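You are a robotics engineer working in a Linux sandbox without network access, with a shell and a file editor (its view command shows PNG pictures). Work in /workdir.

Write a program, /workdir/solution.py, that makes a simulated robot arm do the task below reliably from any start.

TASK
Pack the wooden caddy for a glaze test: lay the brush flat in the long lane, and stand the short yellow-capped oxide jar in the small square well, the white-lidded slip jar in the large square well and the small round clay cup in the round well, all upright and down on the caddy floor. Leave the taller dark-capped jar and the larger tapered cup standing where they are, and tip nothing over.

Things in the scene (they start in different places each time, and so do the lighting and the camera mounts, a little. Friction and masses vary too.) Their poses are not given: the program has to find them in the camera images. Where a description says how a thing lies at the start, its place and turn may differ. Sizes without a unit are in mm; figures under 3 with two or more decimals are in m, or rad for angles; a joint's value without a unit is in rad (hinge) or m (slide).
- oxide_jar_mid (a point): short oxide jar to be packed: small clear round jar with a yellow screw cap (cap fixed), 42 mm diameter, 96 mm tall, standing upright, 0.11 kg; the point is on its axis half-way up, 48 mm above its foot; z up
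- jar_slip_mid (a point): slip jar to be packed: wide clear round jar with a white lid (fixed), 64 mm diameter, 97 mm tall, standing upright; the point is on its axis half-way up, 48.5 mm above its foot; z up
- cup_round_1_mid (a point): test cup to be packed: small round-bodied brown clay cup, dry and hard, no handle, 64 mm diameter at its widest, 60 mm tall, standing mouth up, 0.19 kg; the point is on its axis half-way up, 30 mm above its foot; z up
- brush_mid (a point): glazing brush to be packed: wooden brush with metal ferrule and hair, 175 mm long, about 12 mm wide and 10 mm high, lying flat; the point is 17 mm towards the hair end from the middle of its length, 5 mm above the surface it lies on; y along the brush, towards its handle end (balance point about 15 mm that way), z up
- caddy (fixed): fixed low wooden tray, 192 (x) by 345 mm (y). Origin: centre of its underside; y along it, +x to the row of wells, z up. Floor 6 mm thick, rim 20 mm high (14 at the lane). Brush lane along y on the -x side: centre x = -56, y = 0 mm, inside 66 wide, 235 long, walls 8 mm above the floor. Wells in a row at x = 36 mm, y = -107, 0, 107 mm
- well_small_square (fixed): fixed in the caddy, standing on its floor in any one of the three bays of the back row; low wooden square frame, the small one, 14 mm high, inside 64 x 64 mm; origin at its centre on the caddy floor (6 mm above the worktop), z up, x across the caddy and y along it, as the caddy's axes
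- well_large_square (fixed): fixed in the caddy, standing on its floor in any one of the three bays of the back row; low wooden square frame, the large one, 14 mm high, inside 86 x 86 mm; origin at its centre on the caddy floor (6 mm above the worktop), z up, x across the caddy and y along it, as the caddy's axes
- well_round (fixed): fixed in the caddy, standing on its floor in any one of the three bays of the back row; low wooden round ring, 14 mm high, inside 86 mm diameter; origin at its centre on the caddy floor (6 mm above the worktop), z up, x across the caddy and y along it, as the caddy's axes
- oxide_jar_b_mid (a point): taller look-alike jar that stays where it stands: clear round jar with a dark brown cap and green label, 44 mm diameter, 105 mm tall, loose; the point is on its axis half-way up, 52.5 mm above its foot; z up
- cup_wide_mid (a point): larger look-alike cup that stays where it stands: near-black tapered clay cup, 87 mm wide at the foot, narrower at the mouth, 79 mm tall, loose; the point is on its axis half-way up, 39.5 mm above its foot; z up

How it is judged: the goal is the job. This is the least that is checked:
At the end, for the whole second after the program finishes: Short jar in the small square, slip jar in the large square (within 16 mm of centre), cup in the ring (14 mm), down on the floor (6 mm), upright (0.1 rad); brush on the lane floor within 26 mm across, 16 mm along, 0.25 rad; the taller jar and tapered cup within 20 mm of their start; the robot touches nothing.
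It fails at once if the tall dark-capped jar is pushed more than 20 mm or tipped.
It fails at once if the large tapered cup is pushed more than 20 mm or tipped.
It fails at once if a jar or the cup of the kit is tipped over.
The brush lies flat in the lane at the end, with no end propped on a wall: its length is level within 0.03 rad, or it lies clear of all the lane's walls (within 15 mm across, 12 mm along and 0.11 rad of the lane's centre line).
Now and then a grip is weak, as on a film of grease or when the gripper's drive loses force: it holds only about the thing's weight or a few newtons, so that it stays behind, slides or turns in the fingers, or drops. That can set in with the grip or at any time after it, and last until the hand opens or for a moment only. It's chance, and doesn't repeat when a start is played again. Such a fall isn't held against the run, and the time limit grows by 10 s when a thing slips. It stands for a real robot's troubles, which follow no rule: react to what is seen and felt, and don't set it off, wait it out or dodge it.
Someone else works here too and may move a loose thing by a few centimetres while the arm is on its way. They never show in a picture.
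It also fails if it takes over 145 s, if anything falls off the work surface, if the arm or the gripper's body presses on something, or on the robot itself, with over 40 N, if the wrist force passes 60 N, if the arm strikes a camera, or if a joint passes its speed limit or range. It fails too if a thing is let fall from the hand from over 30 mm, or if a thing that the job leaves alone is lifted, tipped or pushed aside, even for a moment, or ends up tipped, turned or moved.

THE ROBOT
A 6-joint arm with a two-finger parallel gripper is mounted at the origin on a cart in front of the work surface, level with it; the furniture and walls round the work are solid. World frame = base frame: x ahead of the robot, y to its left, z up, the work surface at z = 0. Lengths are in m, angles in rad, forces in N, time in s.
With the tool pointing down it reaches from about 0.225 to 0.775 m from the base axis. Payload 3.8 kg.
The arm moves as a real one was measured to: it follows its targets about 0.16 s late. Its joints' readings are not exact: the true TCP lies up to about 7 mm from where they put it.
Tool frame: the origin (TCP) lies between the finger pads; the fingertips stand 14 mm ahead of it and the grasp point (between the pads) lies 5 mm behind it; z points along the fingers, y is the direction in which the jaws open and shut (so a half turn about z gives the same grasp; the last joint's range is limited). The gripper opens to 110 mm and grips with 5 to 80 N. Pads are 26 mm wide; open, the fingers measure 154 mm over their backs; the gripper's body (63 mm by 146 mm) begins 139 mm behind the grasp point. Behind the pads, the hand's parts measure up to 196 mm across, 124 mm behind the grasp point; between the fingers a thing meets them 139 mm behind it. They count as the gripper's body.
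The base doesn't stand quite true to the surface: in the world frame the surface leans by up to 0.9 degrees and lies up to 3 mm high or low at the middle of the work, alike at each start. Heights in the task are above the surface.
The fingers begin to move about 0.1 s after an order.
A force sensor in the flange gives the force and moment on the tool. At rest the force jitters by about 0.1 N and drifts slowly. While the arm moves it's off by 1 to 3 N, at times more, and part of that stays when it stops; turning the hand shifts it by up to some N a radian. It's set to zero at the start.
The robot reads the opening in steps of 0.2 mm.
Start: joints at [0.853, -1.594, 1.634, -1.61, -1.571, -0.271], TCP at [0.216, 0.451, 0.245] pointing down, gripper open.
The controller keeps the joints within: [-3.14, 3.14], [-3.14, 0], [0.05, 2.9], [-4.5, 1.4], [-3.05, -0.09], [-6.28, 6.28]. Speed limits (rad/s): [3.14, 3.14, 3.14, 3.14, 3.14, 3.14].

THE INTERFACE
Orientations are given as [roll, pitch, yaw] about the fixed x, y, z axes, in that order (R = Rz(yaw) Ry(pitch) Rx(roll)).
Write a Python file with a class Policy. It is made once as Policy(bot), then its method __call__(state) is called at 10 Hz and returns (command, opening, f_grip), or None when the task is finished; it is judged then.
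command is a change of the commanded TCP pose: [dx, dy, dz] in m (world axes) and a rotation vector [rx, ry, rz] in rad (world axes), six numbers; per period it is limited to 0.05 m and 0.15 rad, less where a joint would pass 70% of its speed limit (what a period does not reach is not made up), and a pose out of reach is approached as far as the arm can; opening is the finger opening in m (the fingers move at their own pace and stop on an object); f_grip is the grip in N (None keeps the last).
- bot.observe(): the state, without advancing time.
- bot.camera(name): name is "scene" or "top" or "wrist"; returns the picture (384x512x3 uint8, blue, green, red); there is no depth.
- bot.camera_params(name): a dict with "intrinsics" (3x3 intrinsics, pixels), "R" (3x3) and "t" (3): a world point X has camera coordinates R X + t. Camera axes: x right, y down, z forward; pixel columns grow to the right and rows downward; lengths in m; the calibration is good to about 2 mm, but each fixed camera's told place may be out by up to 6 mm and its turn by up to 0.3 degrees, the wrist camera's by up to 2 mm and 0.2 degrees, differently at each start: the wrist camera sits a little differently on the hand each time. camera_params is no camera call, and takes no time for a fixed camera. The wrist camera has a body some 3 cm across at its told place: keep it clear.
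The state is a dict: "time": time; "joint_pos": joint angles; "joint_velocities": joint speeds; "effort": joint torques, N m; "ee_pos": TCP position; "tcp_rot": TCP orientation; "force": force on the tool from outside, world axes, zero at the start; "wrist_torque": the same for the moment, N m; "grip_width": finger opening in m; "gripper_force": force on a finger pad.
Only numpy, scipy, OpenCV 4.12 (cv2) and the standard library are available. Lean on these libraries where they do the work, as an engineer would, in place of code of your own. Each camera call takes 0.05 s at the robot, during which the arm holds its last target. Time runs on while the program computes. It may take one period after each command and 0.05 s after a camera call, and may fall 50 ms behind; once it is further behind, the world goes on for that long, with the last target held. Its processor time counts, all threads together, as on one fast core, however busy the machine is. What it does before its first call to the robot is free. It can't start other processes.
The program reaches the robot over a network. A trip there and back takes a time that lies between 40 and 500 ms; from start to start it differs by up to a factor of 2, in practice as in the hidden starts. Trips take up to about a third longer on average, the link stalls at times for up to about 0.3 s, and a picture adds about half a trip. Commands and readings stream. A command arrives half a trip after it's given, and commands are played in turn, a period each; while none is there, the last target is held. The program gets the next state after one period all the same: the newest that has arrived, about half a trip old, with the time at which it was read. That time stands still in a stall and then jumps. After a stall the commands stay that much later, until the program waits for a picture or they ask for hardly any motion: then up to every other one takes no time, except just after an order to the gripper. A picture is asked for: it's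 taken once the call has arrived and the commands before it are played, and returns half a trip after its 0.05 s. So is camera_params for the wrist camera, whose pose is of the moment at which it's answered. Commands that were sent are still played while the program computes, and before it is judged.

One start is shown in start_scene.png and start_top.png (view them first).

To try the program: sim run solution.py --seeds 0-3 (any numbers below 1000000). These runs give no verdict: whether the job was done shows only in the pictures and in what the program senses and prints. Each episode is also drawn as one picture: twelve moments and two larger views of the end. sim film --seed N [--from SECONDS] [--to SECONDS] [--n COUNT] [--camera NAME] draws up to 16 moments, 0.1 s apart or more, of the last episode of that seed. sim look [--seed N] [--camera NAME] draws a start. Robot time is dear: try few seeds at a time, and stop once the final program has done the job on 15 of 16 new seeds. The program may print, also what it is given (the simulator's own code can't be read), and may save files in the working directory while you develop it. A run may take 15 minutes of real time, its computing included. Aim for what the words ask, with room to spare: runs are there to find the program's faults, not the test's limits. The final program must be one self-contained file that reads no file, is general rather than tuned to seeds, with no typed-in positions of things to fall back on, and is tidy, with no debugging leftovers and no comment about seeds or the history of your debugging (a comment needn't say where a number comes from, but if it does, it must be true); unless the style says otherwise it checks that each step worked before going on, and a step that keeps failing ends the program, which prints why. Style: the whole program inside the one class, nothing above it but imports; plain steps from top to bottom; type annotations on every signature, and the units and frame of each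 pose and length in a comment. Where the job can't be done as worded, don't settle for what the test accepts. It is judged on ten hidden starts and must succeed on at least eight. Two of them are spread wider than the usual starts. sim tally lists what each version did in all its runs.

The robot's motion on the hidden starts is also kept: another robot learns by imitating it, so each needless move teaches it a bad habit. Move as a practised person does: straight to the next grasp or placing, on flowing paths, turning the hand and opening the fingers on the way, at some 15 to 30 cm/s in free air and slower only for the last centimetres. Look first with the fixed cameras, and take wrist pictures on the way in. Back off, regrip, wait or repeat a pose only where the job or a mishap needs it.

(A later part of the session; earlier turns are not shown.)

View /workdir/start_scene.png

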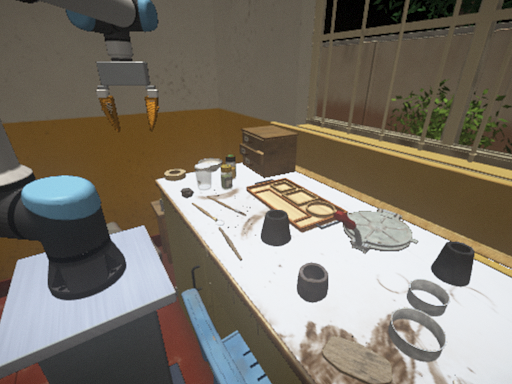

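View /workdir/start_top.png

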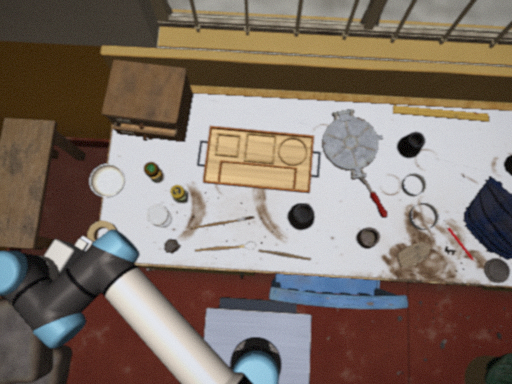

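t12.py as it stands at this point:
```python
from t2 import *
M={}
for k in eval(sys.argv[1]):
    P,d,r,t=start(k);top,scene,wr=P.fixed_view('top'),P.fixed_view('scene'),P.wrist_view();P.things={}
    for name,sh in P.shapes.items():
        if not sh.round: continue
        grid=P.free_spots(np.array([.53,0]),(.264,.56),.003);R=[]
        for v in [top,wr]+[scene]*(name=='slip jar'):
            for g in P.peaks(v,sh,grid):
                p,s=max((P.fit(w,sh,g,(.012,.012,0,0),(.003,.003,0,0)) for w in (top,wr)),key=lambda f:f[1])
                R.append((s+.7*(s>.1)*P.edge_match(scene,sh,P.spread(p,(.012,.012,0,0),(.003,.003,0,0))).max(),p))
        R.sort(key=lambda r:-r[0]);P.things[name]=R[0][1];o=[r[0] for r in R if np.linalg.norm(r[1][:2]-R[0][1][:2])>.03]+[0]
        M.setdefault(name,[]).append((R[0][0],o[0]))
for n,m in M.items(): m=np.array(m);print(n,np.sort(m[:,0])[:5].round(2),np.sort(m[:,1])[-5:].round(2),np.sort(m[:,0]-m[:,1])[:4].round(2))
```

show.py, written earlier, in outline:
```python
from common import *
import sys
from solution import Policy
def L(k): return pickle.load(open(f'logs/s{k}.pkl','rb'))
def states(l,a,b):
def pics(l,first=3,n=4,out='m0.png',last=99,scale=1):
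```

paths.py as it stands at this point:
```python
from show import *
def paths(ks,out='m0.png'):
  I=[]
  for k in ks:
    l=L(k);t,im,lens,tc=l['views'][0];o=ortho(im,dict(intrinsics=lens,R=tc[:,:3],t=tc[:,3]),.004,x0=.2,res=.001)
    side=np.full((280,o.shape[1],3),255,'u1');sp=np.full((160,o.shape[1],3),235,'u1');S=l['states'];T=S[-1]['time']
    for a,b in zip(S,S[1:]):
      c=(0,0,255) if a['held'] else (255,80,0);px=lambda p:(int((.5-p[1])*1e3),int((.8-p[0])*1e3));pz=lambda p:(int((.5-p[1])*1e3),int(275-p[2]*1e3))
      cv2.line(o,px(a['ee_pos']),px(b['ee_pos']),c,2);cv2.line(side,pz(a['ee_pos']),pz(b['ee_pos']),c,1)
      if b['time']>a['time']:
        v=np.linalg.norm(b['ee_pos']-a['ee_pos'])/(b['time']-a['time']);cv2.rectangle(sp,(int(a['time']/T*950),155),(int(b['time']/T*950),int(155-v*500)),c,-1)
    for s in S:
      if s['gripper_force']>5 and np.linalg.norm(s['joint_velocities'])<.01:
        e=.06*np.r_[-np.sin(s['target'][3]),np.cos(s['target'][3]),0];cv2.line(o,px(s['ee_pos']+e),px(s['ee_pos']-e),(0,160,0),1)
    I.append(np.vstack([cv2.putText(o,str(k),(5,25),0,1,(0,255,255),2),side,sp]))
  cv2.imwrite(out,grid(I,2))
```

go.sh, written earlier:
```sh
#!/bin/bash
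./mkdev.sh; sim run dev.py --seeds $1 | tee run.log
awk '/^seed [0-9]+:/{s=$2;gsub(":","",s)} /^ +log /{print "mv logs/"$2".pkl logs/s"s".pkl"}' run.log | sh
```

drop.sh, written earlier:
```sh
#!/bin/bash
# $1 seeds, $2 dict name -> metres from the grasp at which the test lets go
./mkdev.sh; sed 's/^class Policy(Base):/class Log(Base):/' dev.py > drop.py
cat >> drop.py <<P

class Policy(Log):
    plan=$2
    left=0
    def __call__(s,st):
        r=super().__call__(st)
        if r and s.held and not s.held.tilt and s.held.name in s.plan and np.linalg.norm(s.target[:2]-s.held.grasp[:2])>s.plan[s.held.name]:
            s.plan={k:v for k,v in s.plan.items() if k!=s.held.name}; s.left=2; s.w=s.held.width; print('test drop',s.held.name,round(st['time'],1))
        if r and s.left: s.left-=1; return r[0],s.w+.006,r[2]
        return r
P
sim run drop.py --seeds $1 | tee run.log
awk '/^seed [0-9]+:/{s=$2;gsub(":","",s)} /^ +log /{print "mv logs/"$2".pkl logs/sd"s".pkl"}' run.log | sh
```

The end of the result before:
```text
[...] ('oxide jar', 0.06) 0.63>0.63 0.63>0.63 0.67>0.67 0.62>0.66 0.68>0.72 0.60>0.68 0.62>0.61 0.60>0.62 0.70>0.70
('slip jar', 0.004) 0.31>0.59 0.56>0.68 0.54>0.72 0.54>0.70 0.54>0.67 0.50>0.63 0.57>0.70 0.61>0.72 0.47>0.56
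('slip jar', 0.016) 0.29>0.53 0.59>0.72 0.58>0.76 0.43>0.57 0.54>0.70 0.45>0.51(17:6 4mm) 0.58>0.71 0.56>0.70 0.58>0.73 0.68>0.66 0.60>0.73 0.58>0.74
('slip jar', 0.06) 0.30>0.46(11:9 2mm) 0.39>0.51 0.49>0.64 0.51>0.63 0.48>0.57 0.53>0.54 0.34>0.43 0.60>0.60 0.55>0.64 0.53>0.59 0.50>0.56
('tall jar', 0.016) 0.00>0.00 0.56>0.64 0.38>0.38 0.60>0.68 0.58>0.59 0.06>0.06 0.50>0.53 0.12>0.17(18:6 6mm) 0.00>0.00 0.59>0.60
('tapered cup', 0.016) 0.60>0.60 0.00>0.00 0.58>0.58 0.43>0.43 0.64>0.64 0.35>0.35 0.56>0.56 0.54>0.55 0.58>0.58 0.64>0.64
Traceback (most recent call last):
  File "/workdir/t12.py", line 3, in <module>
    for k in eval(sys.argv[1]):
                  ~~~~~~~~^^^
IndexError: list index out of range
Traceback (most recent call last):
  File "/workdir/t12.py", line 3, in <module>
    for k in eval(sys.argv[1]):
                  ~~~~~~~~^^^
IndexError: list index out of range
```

```bash
cd /workdir && export OMP_NUM_THREADS=1 OPENBLAS_NUM_THREADS=1 && python3 t12.py 'range(24)'; python3 t2.py 'range(24)' | cut -c1-140
```

```text
tall jar [0.86 0.93 0.93 0.93 0.96] [0.   0.   0.06 0.09 0.22] [0.84 0.86 0.91 0.93]
oxide jar [0.8  0.82 0.95 0.96 0.98] [0.58 0.61 0.61 0.61 0.66] [0.2  0.37 0.38 0.39]
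tapered cup [0.76 0.86 0.89 0.95 0.96] [0.57 0.57 0.6  0.62 0.63] [0.22 0.32 0.35 0.36]
cup [0.61 0.65 0.65 0.66 0.66] [0.51 0.51 0.51 0.52 0.56] [0.15 0.16 0.18 0.18]
slip jar [0.71 0.73 0.76 0.8  0.81] [0.5  0.51 0.52 0.53 0.58] [0.27 0.28 0.3  0.33]
0 None 0.62s [0.5827 0.0375 0.0044 6.1048] ('cup', 'oxide jar', 'slip jar') [0.594 6.   ] 26 []
1 None 0.62s [0.5775 0.1032 0.0044 0.1451] ('slip jar', 'cup', 'oxide jar') [0.659 6.   ] 23 []
2 None 0.58s [0.6327 0.0342 0.0044 6.1414] ('slip jar', 'oxide jar', 'cup') [0.641 5.   ] 19 []
3 None 0.56s [0.6661 0.0324 0.0044 0.0233] ('oxide jar', 'slip jar', 'cup') [0.636 6.   ] 24 []
4 None 0.59s [0.6402 0.0451 0.0044 6.1353] ('slip jar', 'cup', 'oxide jar') [0.678 6.   ] 19 []
5 None 0.59s [0.633  0.0537 0.0044 6.2119] ('cup', 'oxide jar', 'slip jar') [0.625 6.   ] 18 []
6 None 0.62s [0.5657 0.0523 0.0044 6.2499] ('slip jar', 'oxide jar', 'cup') [0.592 6.   ] 20 []
7 None 0.57s [0.6383 0.055  0.0044 6.1963] ('oxide jar', 'slip jar', 'cup') [0.597 6.   ] 18 []
8 None 0.59s [0.5916 0.0529 0.0044 0.0944] ('slip jar', 'oxide jar', 'cup') [0.647 7.   ] 20 []
9 None 0.62s [0.6591 0.0375 0.0044 0.0968] ('cup', 'slip jar', 'oxide jar') [0.496 6.   ] 18 []
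10 None 0.61s [0.6382 0.0421 0.0044 6.1577] ('slip jar', 'oxide jar', 'cup') [0.581 6.   ] 19 []
11 None 0.59s [0.6079 0.0345 0.0044 6.1266] ('oxide jar', 'cup', 'slip jar') [0.583 6.   ] 32 []
12 None 0.62s [0.6183 0.0618 0.0044 6.1811] ('slip jar', 'cup', 'oxide jar') [0.597 5.   ] 20 []
13 None 0.62s [0.6337 0.0548 0.0044 6.2004] ('cup', 'slip jar', 'oxide jar') [0.618 5.   ] 21 []
14 None 0.60s [0.6265 0.0588 0.0044 0.1266] ('slip jar', 'oxide jar', 'cup') [0.634 6.   ] 20 []
15 None 0.63s [0.642  0.0688 0.0044 6.1289] ('cup', 'oxide jar', 'slip jar') [0.576 5.   ] 21 []
16 None 0.62s [0.6055 0.0437 0.0044 6.2281] ('slip jar', 'cup', 'oxide jar') [0.571 6.   ] 22 []
17 None 0.61s [0.6307 0.045  0.0044 6.2394] ('oxide jar', 'cup', 'slip jar') [0.646 6.   ] 22 []
18 None 0.61s [0.5736 0.0722 0.0044 6.1338] ('oxide jar', 'cup', 'slip jar') [0.641 5.   ] 26 []
19 None 0.61s [0.6379 0.0555 0.0044 6.1338] ('slip jar', 'cup', 'oxide jar') [0.629 5.   ] 20 []
20 None 0.61s [0.586  0.0405 0.0044 0.0075] ('slip jar', 'oxide jar', 'cup') [0.587 6.   ] 20 []
21 None 0.61s [0.644  0.0564 0.0044 6.1454] ('oxide jar', 'slip jar', 'cup') [0.631 6.   ] 21 []
22 None 0.62s [0.6247 0.0395 0.0044 0.05  ] ('cup', 'oxide jar', 'slip jar') [0.59 6.  ] 18 []
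23 None 0.62s [0.6355 0.0463 0.0044 6.1483] ('oxide jar', 'cup', 'slip jar') [0.596 6.   ] 23 []
```

```bash
cd /workdir && export OMP_NUM_THREADS=1 OPENBLAS_NUM_THREADS=1 && cat > t16.py <<'E'
from show import *
for k in ('d14','d15',18,11):
    l=L(k);P.caddy=l['caddy'];P.things={}
    for vn in sorted({f[0] for f in l['fits'] if f[5][0]==.008}):
        F=[f for f in l['fits'] if f[0]==vn and f[5][0]==.008];nm=F[0][1].replace(' fallen','')
        if nm=='brush':continue
        t=l['views'][vn][0];st=[s for s in l['states'] if s['time']<=t][-1]
        spot=np.r_[P.absolute(st['target'],np.array([-.05,0,0,0]))[:2],P.TABLE,0]
        v=P.make_view(*l['views'][vn][1:]);a,b=P.find_near(v,P.shapes[nm],spot),P.find_near(v,P.shapes[nm].fallen,spot)
        old={n:round(max(f[4] for f in F if f[1]==n),2) for n in {f[1] for f in F}}
        print(k,vn,nm,old,'new',a[0][:2],round(a[1],2),b[0][:2],round(b[1],2))
# false slides
for k in (11,14,15,16,17,18,19,20,21):
    l=L(k);o=[]
    for vn,nm,g,p,sc,span in l['fits']:
        if nm in P.shapes and span[0]==.004:
            v=P.make_view(*l['views'][vn][1:]);sh=P.shapes[nm];_,s=P.fit(v,sh,g,span,(.001,.001,0,0));q,s2=P.fit(v,sh,g-(0,0,.018,0),(.003,.003,.027,0),(.0015,.0015,.003,0))
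            o.append(f'{nm} {s2-s:+.2f} dz {(q-g)[2]*1e3:.0f}')
    print(k,o)
E
python3 t16.py
```

```text
d14 9 oxide jar {'oxide jar fallen': 0.56, 'oxide jar': 0.12} new [0.418  0.0713] 0.11 [0.392  0.2463] 0.52
d14 14 slip jar {'slip jar fallen': 0.54, 'slip jar': 0.25} new [0.5249 0.01  ] 0.26 [ 0.4569 -0.1275] 0.46
d14 19 cup {'cup': 0.25, 'cup fallen': 0.5} new [0.3992 0.3279] 0.21 [0.3947 0.3374] 0.6
18 10 slip jar {'slip jar fallen': 0.29, 'slip jar': 0.3} new [ 0.4649 -0.3499] 0.41 [ 0.6099 -0.4934] 0.28
11 10 slip jar {'slip jar fallen': 0.3, 'slip jar': 0.32} new [ 0.4208 -0.3354] 0.46 [ 0.5498 -0.4579] 0.31
11 17 slip jar {'slip jar fallen': 0.31, 'slip jar': 0.47} new [0.6775 0.1382] 0.66 [0.685  0.1262] 0.34
11 ['oxide jar +0.03 dz -2', 'slip jar +0.06 dz -2', 'cup -0.01 dz 2']
14 ['oxide jar +0.01 dz -1', 'slip jar -0.03 dz 0', 'cup +0.00 dz 0']
15 ['cup +0.06 dz 3', 'oxide jar +0.00 dz 0', 'slip jar +0.08 dz 2']
16 ['oxide jar +0.01 dz 0', 'slip jar -0.01 dz -2', 'cup +0.00 dz 0']
17 ['oxide jar +0.02 dz 1', 'cup +0.02 dz 2', 'slip jar +0.09 dz 2']
18 ['oxide jar +0.01 dz 1', 'slip jar -0.01 dz 1', 'cup -0.02 dz 1']
19 ['slip jar +0.02 dz 1', 'oxide jar +0.02 dz -1', 'cup +0.03 dz 1']
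20 ['oxide jar +0.00 dz -2', 'slip jar +0.00 dz 0', 'cup +0.02 dz 2']
21 ['slip jar +0.18 dz -3', 'oxide jar -0.00 dz -2', 'cup +0.02 dz 1']
```

```bash
cd /workdir && export OMP_NUM_THREADS=1 OPENBLAS_NUM_THREADS=1 && ./go.sh 18-18 && ./go.sh 11-11 && ./go.sh 22-23 && python3 -c "
from paths import *
paths((18,11,22,23),'m0.png')
for k in (18,11,22,23):
    l=L(k);print(k,[(round(s['time'],1),round(s['cpu'],2)) for s in l['states'] if s['cpu']>.08], max(np.linalg.norm(s['force']) for s in l['states']), max(abs(s['target'][4]) for s in l['states']))
"
```

View /workdir/m0.png

```text
seed 18: ran (34.35 s, 0.83 s of it while the program computed)
  peaks (forces smoothed over 0.04 s; joint_speed as a share of its limit): {'wrist_N': 4.66, 'joint_speed': 0.41}; upsets: ['oxide_jar was moved 35 mm at 2.5 s']
  printed:
    Packed: each thing was seen in its place.
    log 26642607
seed 18 drawn, picture: /workdir/pics/film_63_18.png
1 run
seed 11: ran (33.79 s, 0.79 s of it while the program computed)
  peaks (forces smoothed over 0.04 s; joint_speed as a share of its limit): {'wrist_N': 4.67, 'joint_speed': 0.27}
  printed:
    Packed: each thing was seen in its place.
    log 26675726
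seed 11 drawn, picture: /workdir/pics/film_64_11.png
1 run
seed 22: ran (31.58 s, 0.72 s of it while the program computed)
  peaks (forces smoothed over 0.04 s; joint_speed as a share of its limit): {'wrist_N': 5.91, 'joint_speed': 0.26}
  printed:
    Packed: each thing was seen in its place.
    log 26709700
seed 23: ran (31.5 s, 0.67 s of it while the program computed)
  peaks (forces smoothed over 0.04 s; joint_speed as a share of its limit): {'wrist_N': 5.54, 'joint_speed': 0.34}; upsets: ['oxide_jar was moved 27 mm at 5.8 s']
  printed:
    Packed: each thing was seen in its place.
    log 26709809
seed 22 drawn, picture: /workdir/pics/film_66_22.png
seed 23 drawn, picture: /workdir/pics/film_66_23.png
2 run
18 [(0.0, 0.7), (19.2, 0.19)] 5.888483290473153 0.3500000000000001
11 [(0.0, 0.67), (19.3, 0.17)] 7.625592877335848 0.3500000000000001
22 [(0.0, 0.74)] 6.629795549173466 0.0
23 [(0.0, 0.7)] 8.383277405557712 0.0
```

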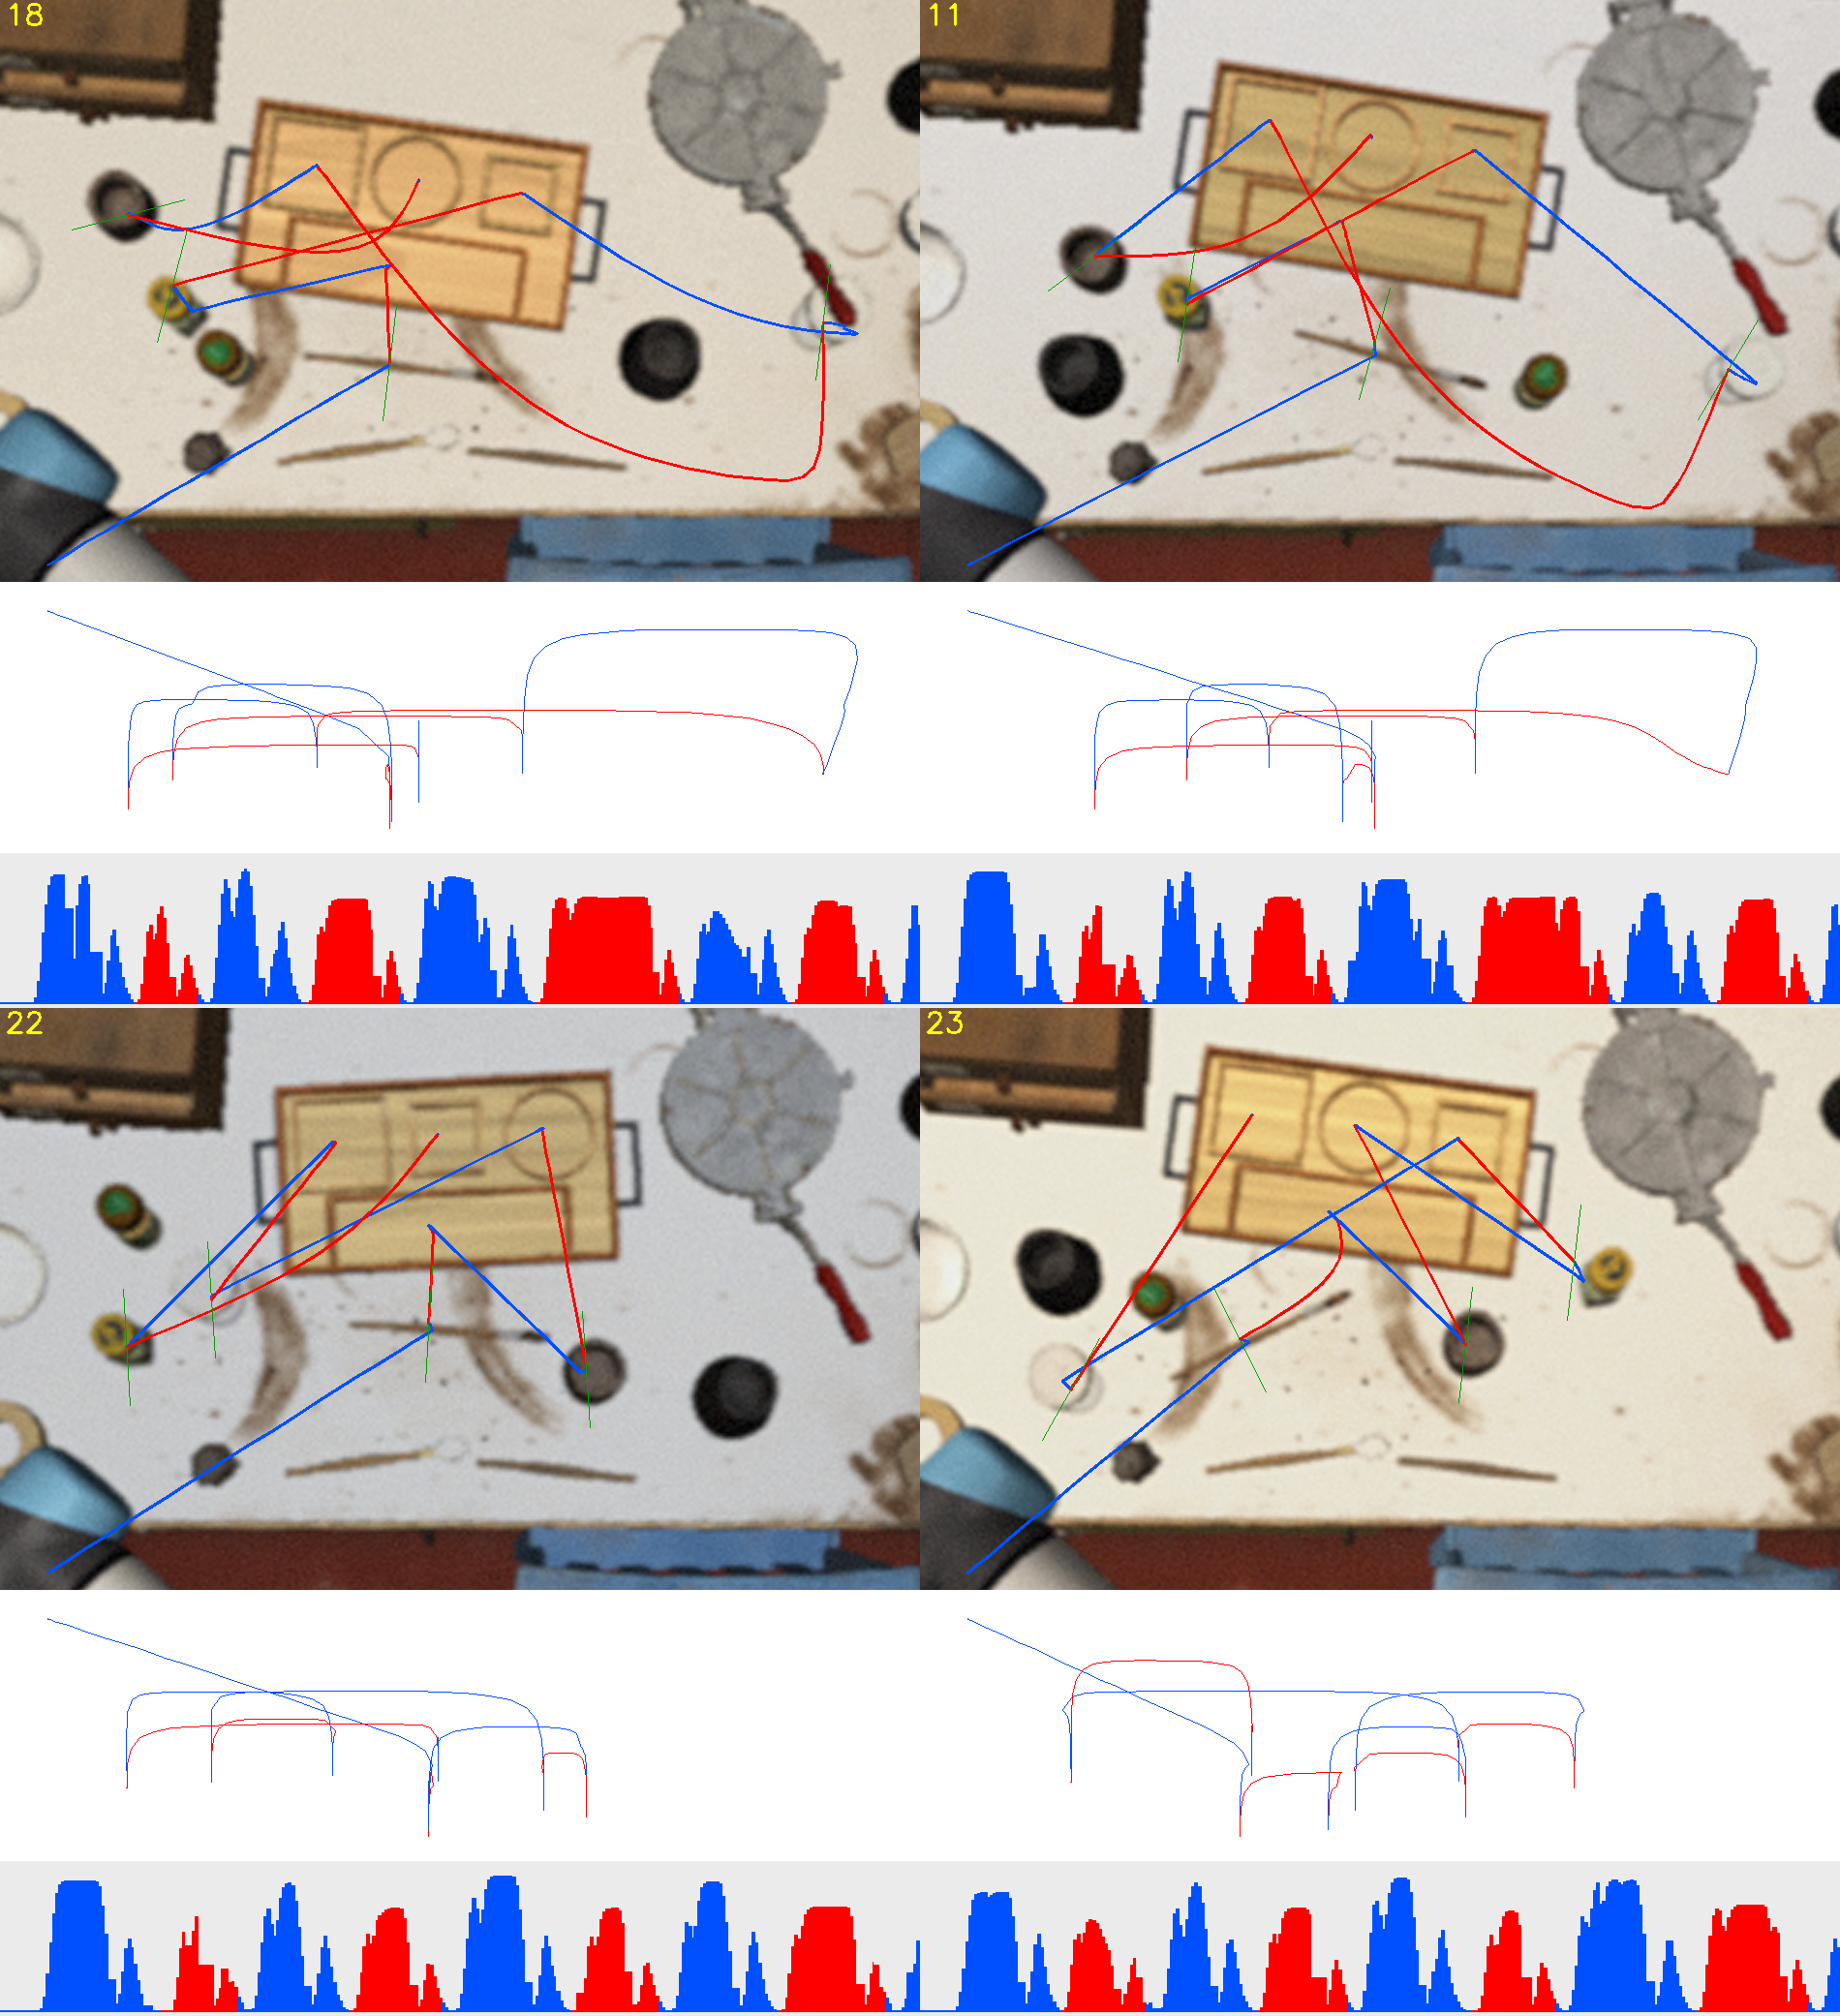

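```bash
cd /workdir && export OMP_NUM_THREADS=1 OPENBLAS_NUM_THREADS=1 && ./drop.sh 22-23 "{'brush':.04,'oxide jar':.04,'cup':.07}"
```

```text
seed 22: ran (64.43 s, 1.06 s of it while the program computed)
  peaks (forces smoothed over 0.04 s; joint_speed as a share of its limit): {'wrist_N': 6.25, 'joint_speed': 0.39}
  printed:
    test drop brush 5.9
    7.0 s, brush: it slipped from the fingers
    17.8 s, cup: it slipped from the fingers
    test drop cup 22.7
    23.4 s, cup: it slipped from the fingers
    24.6 s, cup: it has fallen over; standing it up
    36.1 s, cup: it slipped from the fingers
    test drop oxide jar 54.6
    55.2 s, oxide jar: it slipped from the fingers
    Packed: each thing was seen in its place.
    log 26750139
seed 23: ran (47.12 s, 0.73 s of it while the program computed)
  peaks (forces smoothed over 0.04 s; joint_speed as a share of its limit): {'wrist_N': 5.54, 'joint_speed': 0.35}; upsets: ['oxide_jar was moved 27 mm at 5.7 s']
  printed:
    test drop brush 5.2
    5.7 s, brush: it slipped from the fingers
    test drop cup 16.5
    17.0 s, cup: it slipped from the fingers
    test drop oxide jar 28.9
    29.4 s, oxide jar: it slipped from the fingers
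    Packed: each thing was seen in its place.
    log 26750150
seed 22 drawn, picture: /workdir/pics/film_68_22.png
seed 23 drawn, picture: /workdir/pics/film_68_23.png
2 run
```

View /workdir/pics/film_68_22.png

```bash
cd /workdir && export OMP_NUM_THREADS=1 OPENBLAS_NUM_THREADS=1 && python3 -c "
from show import *
l=L('d22');states(l,16.3,18.0);print();states(l,33.5,36.3)
pics(l,3,5,'m0.png')"; sim tally | tail -4
```

View /workdir/m0.png

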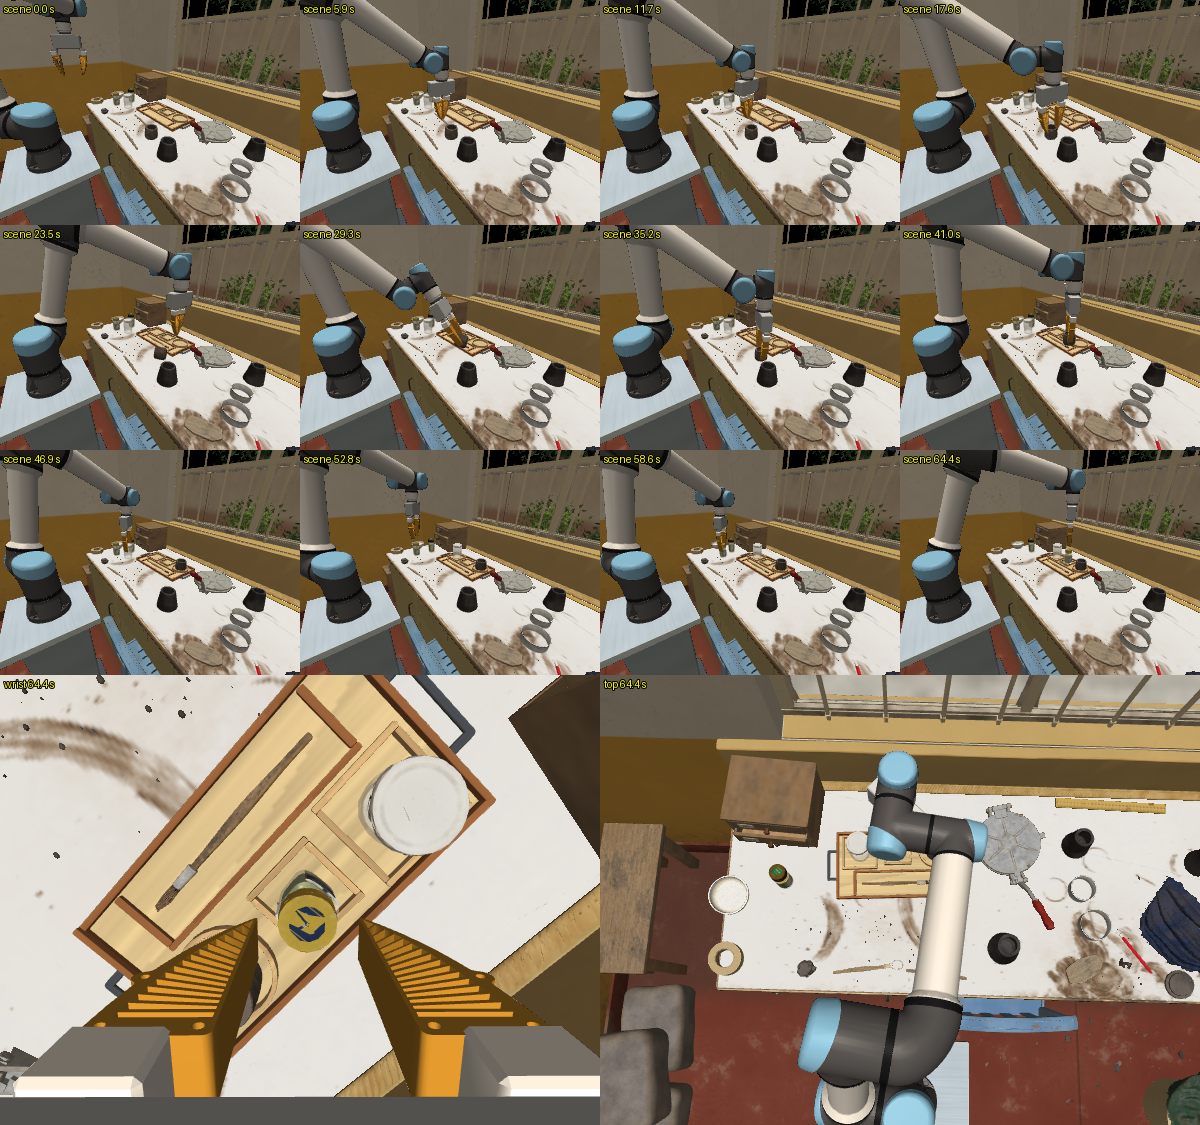

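```text
16.38 pos [ 426.4 -105.7   75.8] tgt [ 426.2 -105.7   44.1] -1.50 w 93.9 o 94 gf 0.0 F [ 1.7 -1.2  0.4] None 0.00
16.48 pos [ 426.3 -105.8   61.6] tgt [ 426.2 -105.7   42.2] -1.50 w 93.9 o 94 gf 0.0 F [-0.1 -1.7  0.6] None 0.00
16.58 pos [ 426.2 -105.7   52.7] tgt [ 426.2 -105.8   40.4] -1.50 w 93.9 o 94 gf 0.0 F [ 0.6 -0.5  0.5] None 0.00
16.68 pos [ 426.2 -105.7   46.9] tgt [ 426.2 -105.8   40.4] -1.50 w 93.9 o 82 gf 0.0 F [ 0.8 -0.7  0.3] None 0.00
16.78 pos [ 426.2 -105.8   43.6] tgt [ 426.2 -105.8   40.4] -1.50 w 93.9 o 70 gf 0.0 F [ 0.8 -0.6  0.7] None 0.00
16.88 pos [ 426.2 -105.7   41.5] tgt [ 426.2 -105.8   40.4] -1.50 w 92.4 o 58 gf 0.0 F [ 0.8 -0.8  0.1] None 0.00
16.98 pos [ 426.2 -105.7   40.7] tgt [ 426.2 -105.8   40.4] -1.50 w 81.7 o 46 gf 0.0 F [ 0.3 -1.1  0.2] None 0.00
17.08 pos [ 426.2 -105.8   40.5] tgt [ 426.2 -105.8   40.4] -1.50 w 69.9 o 0 gf 0.0 F [ 0.7 -0.8  0.2] None 0.00
17.18 pos [ 426.3 -105.8   40.5] tgt [ 426.3 -105.7   44. ] -1.50 w 60.4 o 0 gf 20.1 F [-0.1 -0.7  1.5] cup 0.01
17.28 pos [ 426.3 -105.8   40.4] tgt [ 426.3 -105.7   53.5] -1.50 w 60.4 o 0 gf 20.1 F [ 0.1 -0.8  1.5] cup 0.00
17.38 pos [ 426.2 -105.7   40.9] tgt [ 426.6 -105.7   69.8] -1.50 w 59.5 o 0 gf 20.2 F [-0.1 -0.7  0.4] cup 0.00
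17.48 pos [ 426.  -105.6   43.9] tgt [ 428.9 -105.2   88.3] -1.50 w 59.1 o 0 gf 20.0 F [ 0.3 -0.8 -1.9] cup 0.00
17.58 pos [ 426.2 -105.6   51.9] tgt [ 436.8 -103.8   98.9] -1.50 w 57.8 o 0 gf 20.0 F [ 2.1 -0.9 -0.7] cup 0.00
17.68 pos [ 426.9 -105.8   65.3] tgt [ 453.3 -100.7  103.3] -1.50 w 54.2 o 0 gf 20.2 F [ 0.4 -2.   3. ] cup 0.00
17.77 pos [ 429.1 -105.5   79.7] tgt [ 453.3 -100.7  103.3] -1.50 w 21.3 o 94 gf 0.0 F [ 0.9 -1.4  1.8] None 0.00
17.88 pos [ 436.5 -104.2   93. ] tgt [ 453.3 -100.7  106.7] -1.50 w 2.1 o 94 gf 0.0 F [-0.6 -1.6  1.6] None 0.01
17.98 pos [ 446.7 -102.3   99.9] tgt [ 453.3 -100.7  115.4] -1.50 w 2.0 o 94 gf 0.0 F [ 0.9 -1.1  0.1] None 0.00

33.51 pos [ 486.2 -106.9  133. ] tgt [ 485.9 -106.8  131.5] -0.47 w 93.9 o 94 gf 0.0 F [ 3.4 -0.2 -1. ] None 0.00
33.61 pos [ 486.2 -106.9  132.9] tgt [ 485.9 -106.8  126.7] -0.46 w 93.9 o 94 gf 0.0 F [ 3.7 -0.3 -0. ] None 0.00
33.71 pos [ 486.2 -106.9  132.5] tgt [ 485.9 -106.8  117.1] -0.46 w 93.9 o 94 gf 0.0 F [ 2.7 -0.6  0.5] None 0.00
33.81 pos [ 486.1 -106.8  131.2] tgt [ 485.9 -106.8  113.4] -0.46 w 93.9 o 94 gf 0.0 F [ 2.9 -0.8  1.4] None 0.00
33.91 pos [ 486.1 -106.8  127.2] tgt [ 485.1 -108.   110.4] -0.46 w 93.9 o 94 gf 0.0 F [ 3.  -0.5  1.2] None 0.02
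34.17 pos [ 485.9 -106.8  114.6] tgt [ 484.5 -108.7  101.3] -0.46 w 93.9 o 94 gf 0.0 F [ 3.5 -0.4  0.3] None 0.00
34.27 pos [ 485.8 -107.1  113.2] tgt [ 484.4 -108.8   85.7] -0.46 w 93.9 o 94 gf 0.0 F [ 3.8 -0.7  0.8] None 0.00
34.37 pos [ 485.4 -107.7  110.3] tgt [ 484.4 -108.8   68. ] -0.46 w 93.9 o 94 gf 0.0 F [ 4.  -1.3  1. ] None 0.00
34.48 pos [ 485.1 -108.5  101.8] tgt [ 484.4 -108.8   56.2] -0.46 w 93.9 o 94 gf 0.0 F [ 3.3 -0.5  0.6] None 0.00
34.56 pos [ 484.9 -108.9   91.2] tgt [ 484.4 -108.8   48.8] -0.46 w 93.9 o 94 gf 0.0 F [ 3.8 -0.4  1.5] None 0.00
34.67 pos [ 484.7 -108.9   73.5] tgt [ 484.4 -108.8   44. ] -0.46 w 93.9 o 94 gf 0.0 F [ 3.4 -0.1  0. ] None 0.00
34.77 pos [ 484.5 -108.9   61.8] tgt [ 484.4 -108.8   42.2] -0.46 w 93.9 o 94 gf 0.0 F [ 3.3 -1.5 -0.8] None 0.00
34.88 pos [ 484.4 -108.8   52.3] tgt [ 484.4 -108.8   40.4] -0.46 w 93.9 o 94 gf 0.0 F [ 3.9 -0.7 -0. ] None 0.00
34.98 pos [ 484.4 -108.8   46.7] tgt [ 484.4 -108.8   40.4] -0.46 w 93.9 o 82 gf 0.0 F [ 2.9 -0.6  0. ] None 0.00
35.08 pos [ 484.4 -108.8   43.5] tgt [ 484.4 -108.8   40.4] -0.46 w 93.9 o 70 gf 0.0 F [ 3.7 -1.2 -0. ] None 0.00
35.17 pos [ 484.4 -108.8   41.6] tgt [ 484.4 -108.8   40.4] -0.46 w 93.5 o 58 gf 0.0 F [ 3.6 -1.3  0.8] None 0.00
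35.27 pos [ 484.4 -108.8   40.7] tgt [ 484.4 -108.8   40.4] -0.46 w 81.7 o 46 gf 0.0 F [ 3.5 -0.7  0.7] None 0.00
35.38 pos [ 484.4 -108.8   40.5] tgt [ 484.4 -108.8   40.4] -0.46 w 69.9 o 0 gf 0.0 F [ 3.4 -0.7  0.6] None 0.00
35.47 pos [ 484.4 -108.9   40.4] tgt [ 484.4 -108.8   43.9] -0.46 w 59.4 o 0 gf 18.1 F [ 2.9 -1.3  0.9] cup 0.01
35.58 pos [ 484.4 -108.9   40.4] tgt [ 484.4 -108.8   53.4] -0.46 w 59.1 o 0 gf 20.1 F [ 2.7 -0.8  1.3] cup 0.00
35.67 pos [ 484.4 -108.8   40.9] tgt [ 484.7 -108.8   69.5] -0.46 w 58.9 o 0 gf 20.1 F [ 3.6 -0.7 -0.1] cup 0.00
35.77 pos [ 484.3 -108.8   43.5] tgt [ 486.4 -108.3   88.1] -0.46 w 58.6 o 0 gf 20.0 F [ 3.6 -0.3 -0.7] cup 0.00
35.88 pos [ 484.3 -108.7   51.7] tgt [ 492.9 -106.6   99.2] -0.47 w 57.5 o 0 gf 20.0 F [ 3.2 -1.3 -2. ] cup 0.00
35.98 pos [ 484.9 -108.8   65. ] tgt [ 507.4 -102.8  103.7] -0.49 w 54.6 o 0 gf 20.0 F [ 3.1 -1.8  2.2] cup 0.00
36.07 pos [ 486.9 -108.5   79.6] tgt [ 507.4 -102.8  103.7] -0.49 w 22.3 o 94 gf 0.0 F [ 3.3 -1.4  0.1] None 0.00
36.17 pos [ 492.9 -107.    93.2] tgt [ 507.4 -102.8  107.1] -0.49 w 2.3 o 94 gf 0.0 F [ 3.2 -1.3  1.6] None 0.01
36.27 pos [ 501.7 -104.7  100.2] tgt [ 507.4 -102.8  115.9] -0.49 w 2.0 o 94 gf 0.0 F [ 3.9 -1.3  0.8] None 0.00
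version 16, dev.py: 2 runs, on seeds 11,18; peak wrist force 5 N, highest fall 0 mm, largest shift of a thing to be left alone 0 mm
version 17, dev.py: 4 runs, on seeds 11,18,22-23; peak wrist force 6 N, highest fall 0 mm, largest shift of a thing to be left alone 0 mm
version 18, drop.py: 2 runs, on seeds 22-23; peak wrist force 6 N, highest fall 46 mm, largest shift of a thing to be left alone 0 mm
The program as it stands hasn't run.
```

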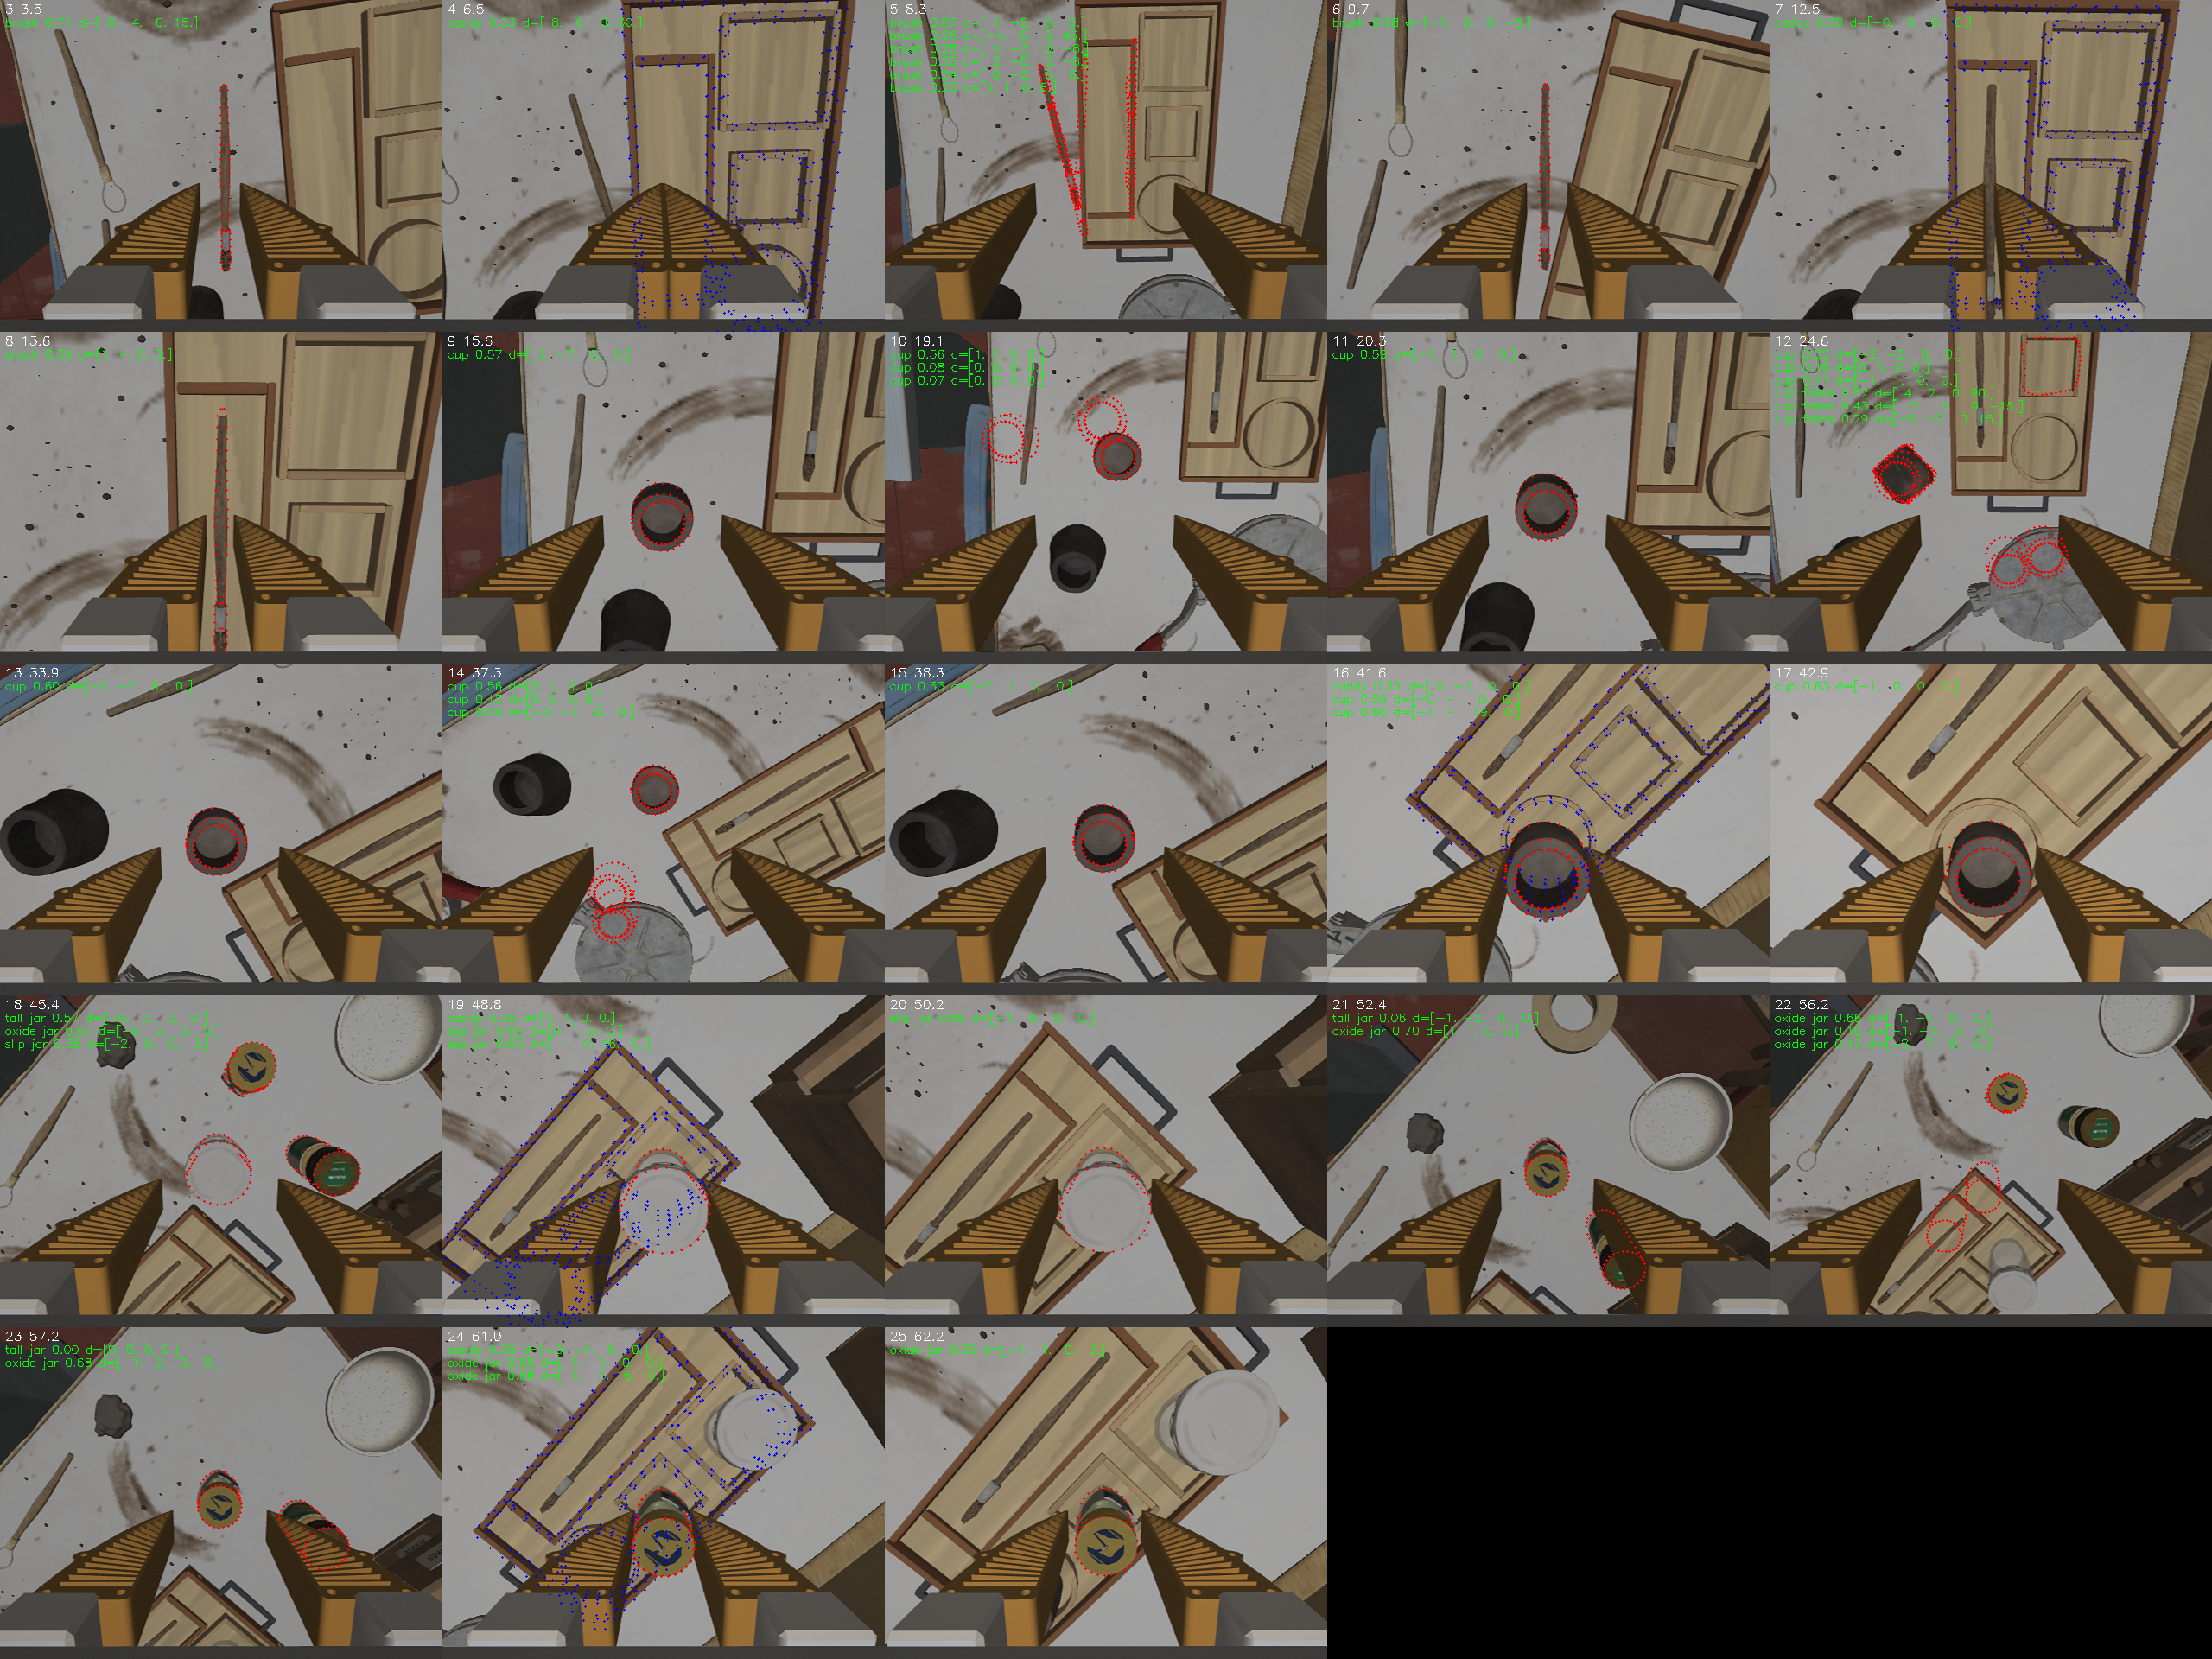

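```bash
cd /workdir && export OMP_NUM_THREADS=1 OPENBLAS_NUM_THREADS=1 && python3 -c "
from show import *
l=L('d22');states(l,5.0,7.3);print();l=L('d23');states(l,4.8,5.9)
for k in (11,14,15,16,17,18,19,20,21,22,23):
    S=[s for s in L(k)['states'] if s['held']=='brush'];print(k,round(S[0]['grip_width']*1e3,1),round(min(s['grip_width'] for s in S)*1e3,1),round(min(s['gripper_force'] for s in S),1))
"
```

```text
5.08 pos [473.2  57.2  20.2] tgt [473.2  57.2  20.2] -1.63 w 20.0 o 0 gf 0.0 F [ 0.5 -0.3  0.6] None 0.00
5.17 pos [473.2  57.2  20.2] tgt [473.2  57.2  20.2] -1.63 w 11.8 o 0 gf 0.0 F [0.6 0.  0.4] None 0.00
5.28 pos [473.2  57.2  20.2] tgt [473.2  57.2  23.8] -1.63 w 7.0 o 0 gf 20.0 F [ 0.4 -0.4  0.5] brush 0.01
5.38 pos [473.2  57.2  20.2] tgt [473.2  57.2  34.1] -1.63 w 7.0 o 0 gf 20.0 F [ 0.8 -0.3  0.3] brush 0.00
5.47 pos [473.2  57.2  20.2] tgt [473.3  57.2  51.4] -1.63 w 7.0 o 0 gf 20.0 F [ 0.7 -0.3  0.8] brush 0.00
5.58 pos [473.2  57.2  20.2] tgt [474.5  57.2  70.4] -1.63 w 7.0 o 0 gf 20.0 F [ 0.5 -0.5  0.4] brush 0.00
5.66 pos [473.2  57.2  20.3] tgt [480.2  56.9  81.5] -1.62 w 7.0 o 0 gf 20.0 F [ 0.7 -0.1 -0.2] brush 0.00
5.77 pos [473.1  57.2  21.7] tgt [494.8  56.2  85.4] -1.61 w 7.0 o 0 gf 20.0 F [ 0.5 -0.5 -0.7] brush 0.00
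5.88 pos [473.   57.2  28. ] tgt [515.6  55.3  86.2] -1.59 w 7.0 o 0 gf 20.0 F [ 0.8 -1.7 -0.7] brush 0.00
5.97 pos [473.2  57.2  40. ] tgt [536.9  54.3  86.2] -1.57 w 7.0 o 0 gf 20.0 F [-0.1 -0.7 -1.3] brush 0.00
6.06 pos [474.   57.2  53.4] tgt [555.1  53.4  85.7] -1.55 w 7.0 o 0 gf 20.0 F [-0.7 -0.5 -0.3] brush 0.00
6.06 pos [474.   57.2  53.4] tgt [566.1  52.9  83.1] -1.54 w 7.0 o 0 gf 20.0 F [-0.7 -0.5 -0.3] brush 0.00
6.27 pos [485.6  56.6  79.4] tgt [568.2  52.8  74.8] -1.53 w 7.0 o 0 gf 20.0 F [-1.1 -0.4  1.4] brush 0.00
6.37 pos [500.4  55.9  84.1] tgt [568.2  52.8  71.2] -1.53 w 11.5 o 0 gf 0.0 F [-1.  -0.8 -0. ] brush 0.00
6.47 pos [521.   54.9  86. ] tgt [570.4  54.2  71.2] -1.53 w 12.9 o 0 gf 0.0 F [-0.8  0.4  0.1] brush 0.05
7.03 pos [567.9  52.8  71.7] tgt [570.4  54.2  71.2] -1.53 w 0.5 o 32 gf 0.0 F [ 0.5 -0.5  0.2] None 0.00
7.12 pos [568.4  53.   71.4] tgt [570.4  54.2  74.8] -1.53 w 0.5 o 32 gf 0.0 F [ 0.2 -1.   0.7] None 0.01
7.23 pos [569.7  53.8  71.3] tgt [570.4  54.2  85.1] -1.53 w 3.5 o 32 gf 0.0 F [ 0.7 -0.8 -0. ] None 0.00
7.25 pos [569.8  53.9  71.3] tgt [570.4  54.2 102.3] -1.53 w 7.3 o 32 gf 0.0 F [ 0.6 -0.9  0. ] None 0.00

4.88 pos [457.4 169.5  25.5] tgt [459.4 166.5  70. ] -1.12 w 7.0 o 0 gf 20.0 F [-5.6  6.2 -0.3] brush 0.00
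4.98 pos [457.6 169.4  35.4] tgt [464.4 157.9  79.5] -1.14 w 7.0 o 0 gf 20.0 F [-4.3  7.  -0.4] brush 0.00
5.08 pos [458.3 168.6  50.5] tgt [473.4 142.6  83.3] -1.18 w 7.0 o 0 gf 20.0 F [-5.5  7.1  0.6] brush 0.00
5.18 pos [460.7 165.   65.7] tgt [483.6 125.8  84.9] -1.22 w 7.0 o 0 gf 20.0 F [-4.9  6.8 -0.5] brush 0.00
5.28 pos [465.8 156.6  75.9] tgt [494.1 109.6  85.7] -1.27 w 7.0 o 0 gf 20.0 F [-5.1  6.9  0.8] brush 0.00
5.38 pos [472.9 144.6  81. ] tgt [505.3  94.2  86.1] -1.32 w 9.9 o 0 gf 0.3 F [-5.3  6.   0.2] brush 0.00
5.48 pos [483.1 127.9  84. ] tgt [517.2  80.4  86.2] -1.37 w 12.7 o 0 gf 0.0 F [-4.8  5.3 -0.9] brush 0.00
5.58 pos [493.4 112.1  85.3] tgt [530.3  69.5  86.2] -1.43 w 7.0 o 0 gf 0.0 F [-3.8  6.  -1.1] brush 0.00
5.68 pos [504.5  96.9  85.9] tgt [530.3  69.5  86.2] -1.43 w 0.9 o 32 gf 0.0 F [-4.6  6.3 -0. ] None 0.00
5.78 pos [515.4  84.4  86.2] tgt [530.3  69.5  89.6] -1.43 w 0.5 o 32 gf 0.0 F [-4.4  4.8  0.9] None 0.01
5.88 pos [525.5  74.2  86.2] tgt [530.3  69.5  98.9] -1.43 w 7.3 o 32 gf 0.0 F [-2.3  3.8  0.6] None 0.00
11 7.0 7.0 20.0
14 7.0 7.0 20.0
15 7.0 7.0 20.0
16 7.0 7.0 20.0
17 7.0 7.0 20.0
18 7.0 7.0 20.0
19 7.0 7.0 20.0
20 7.0 7.0 20.0
21 7.0 7.0 20.0
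22 7.0 7.0 20.0
23 7.0 7.0 19.9
```

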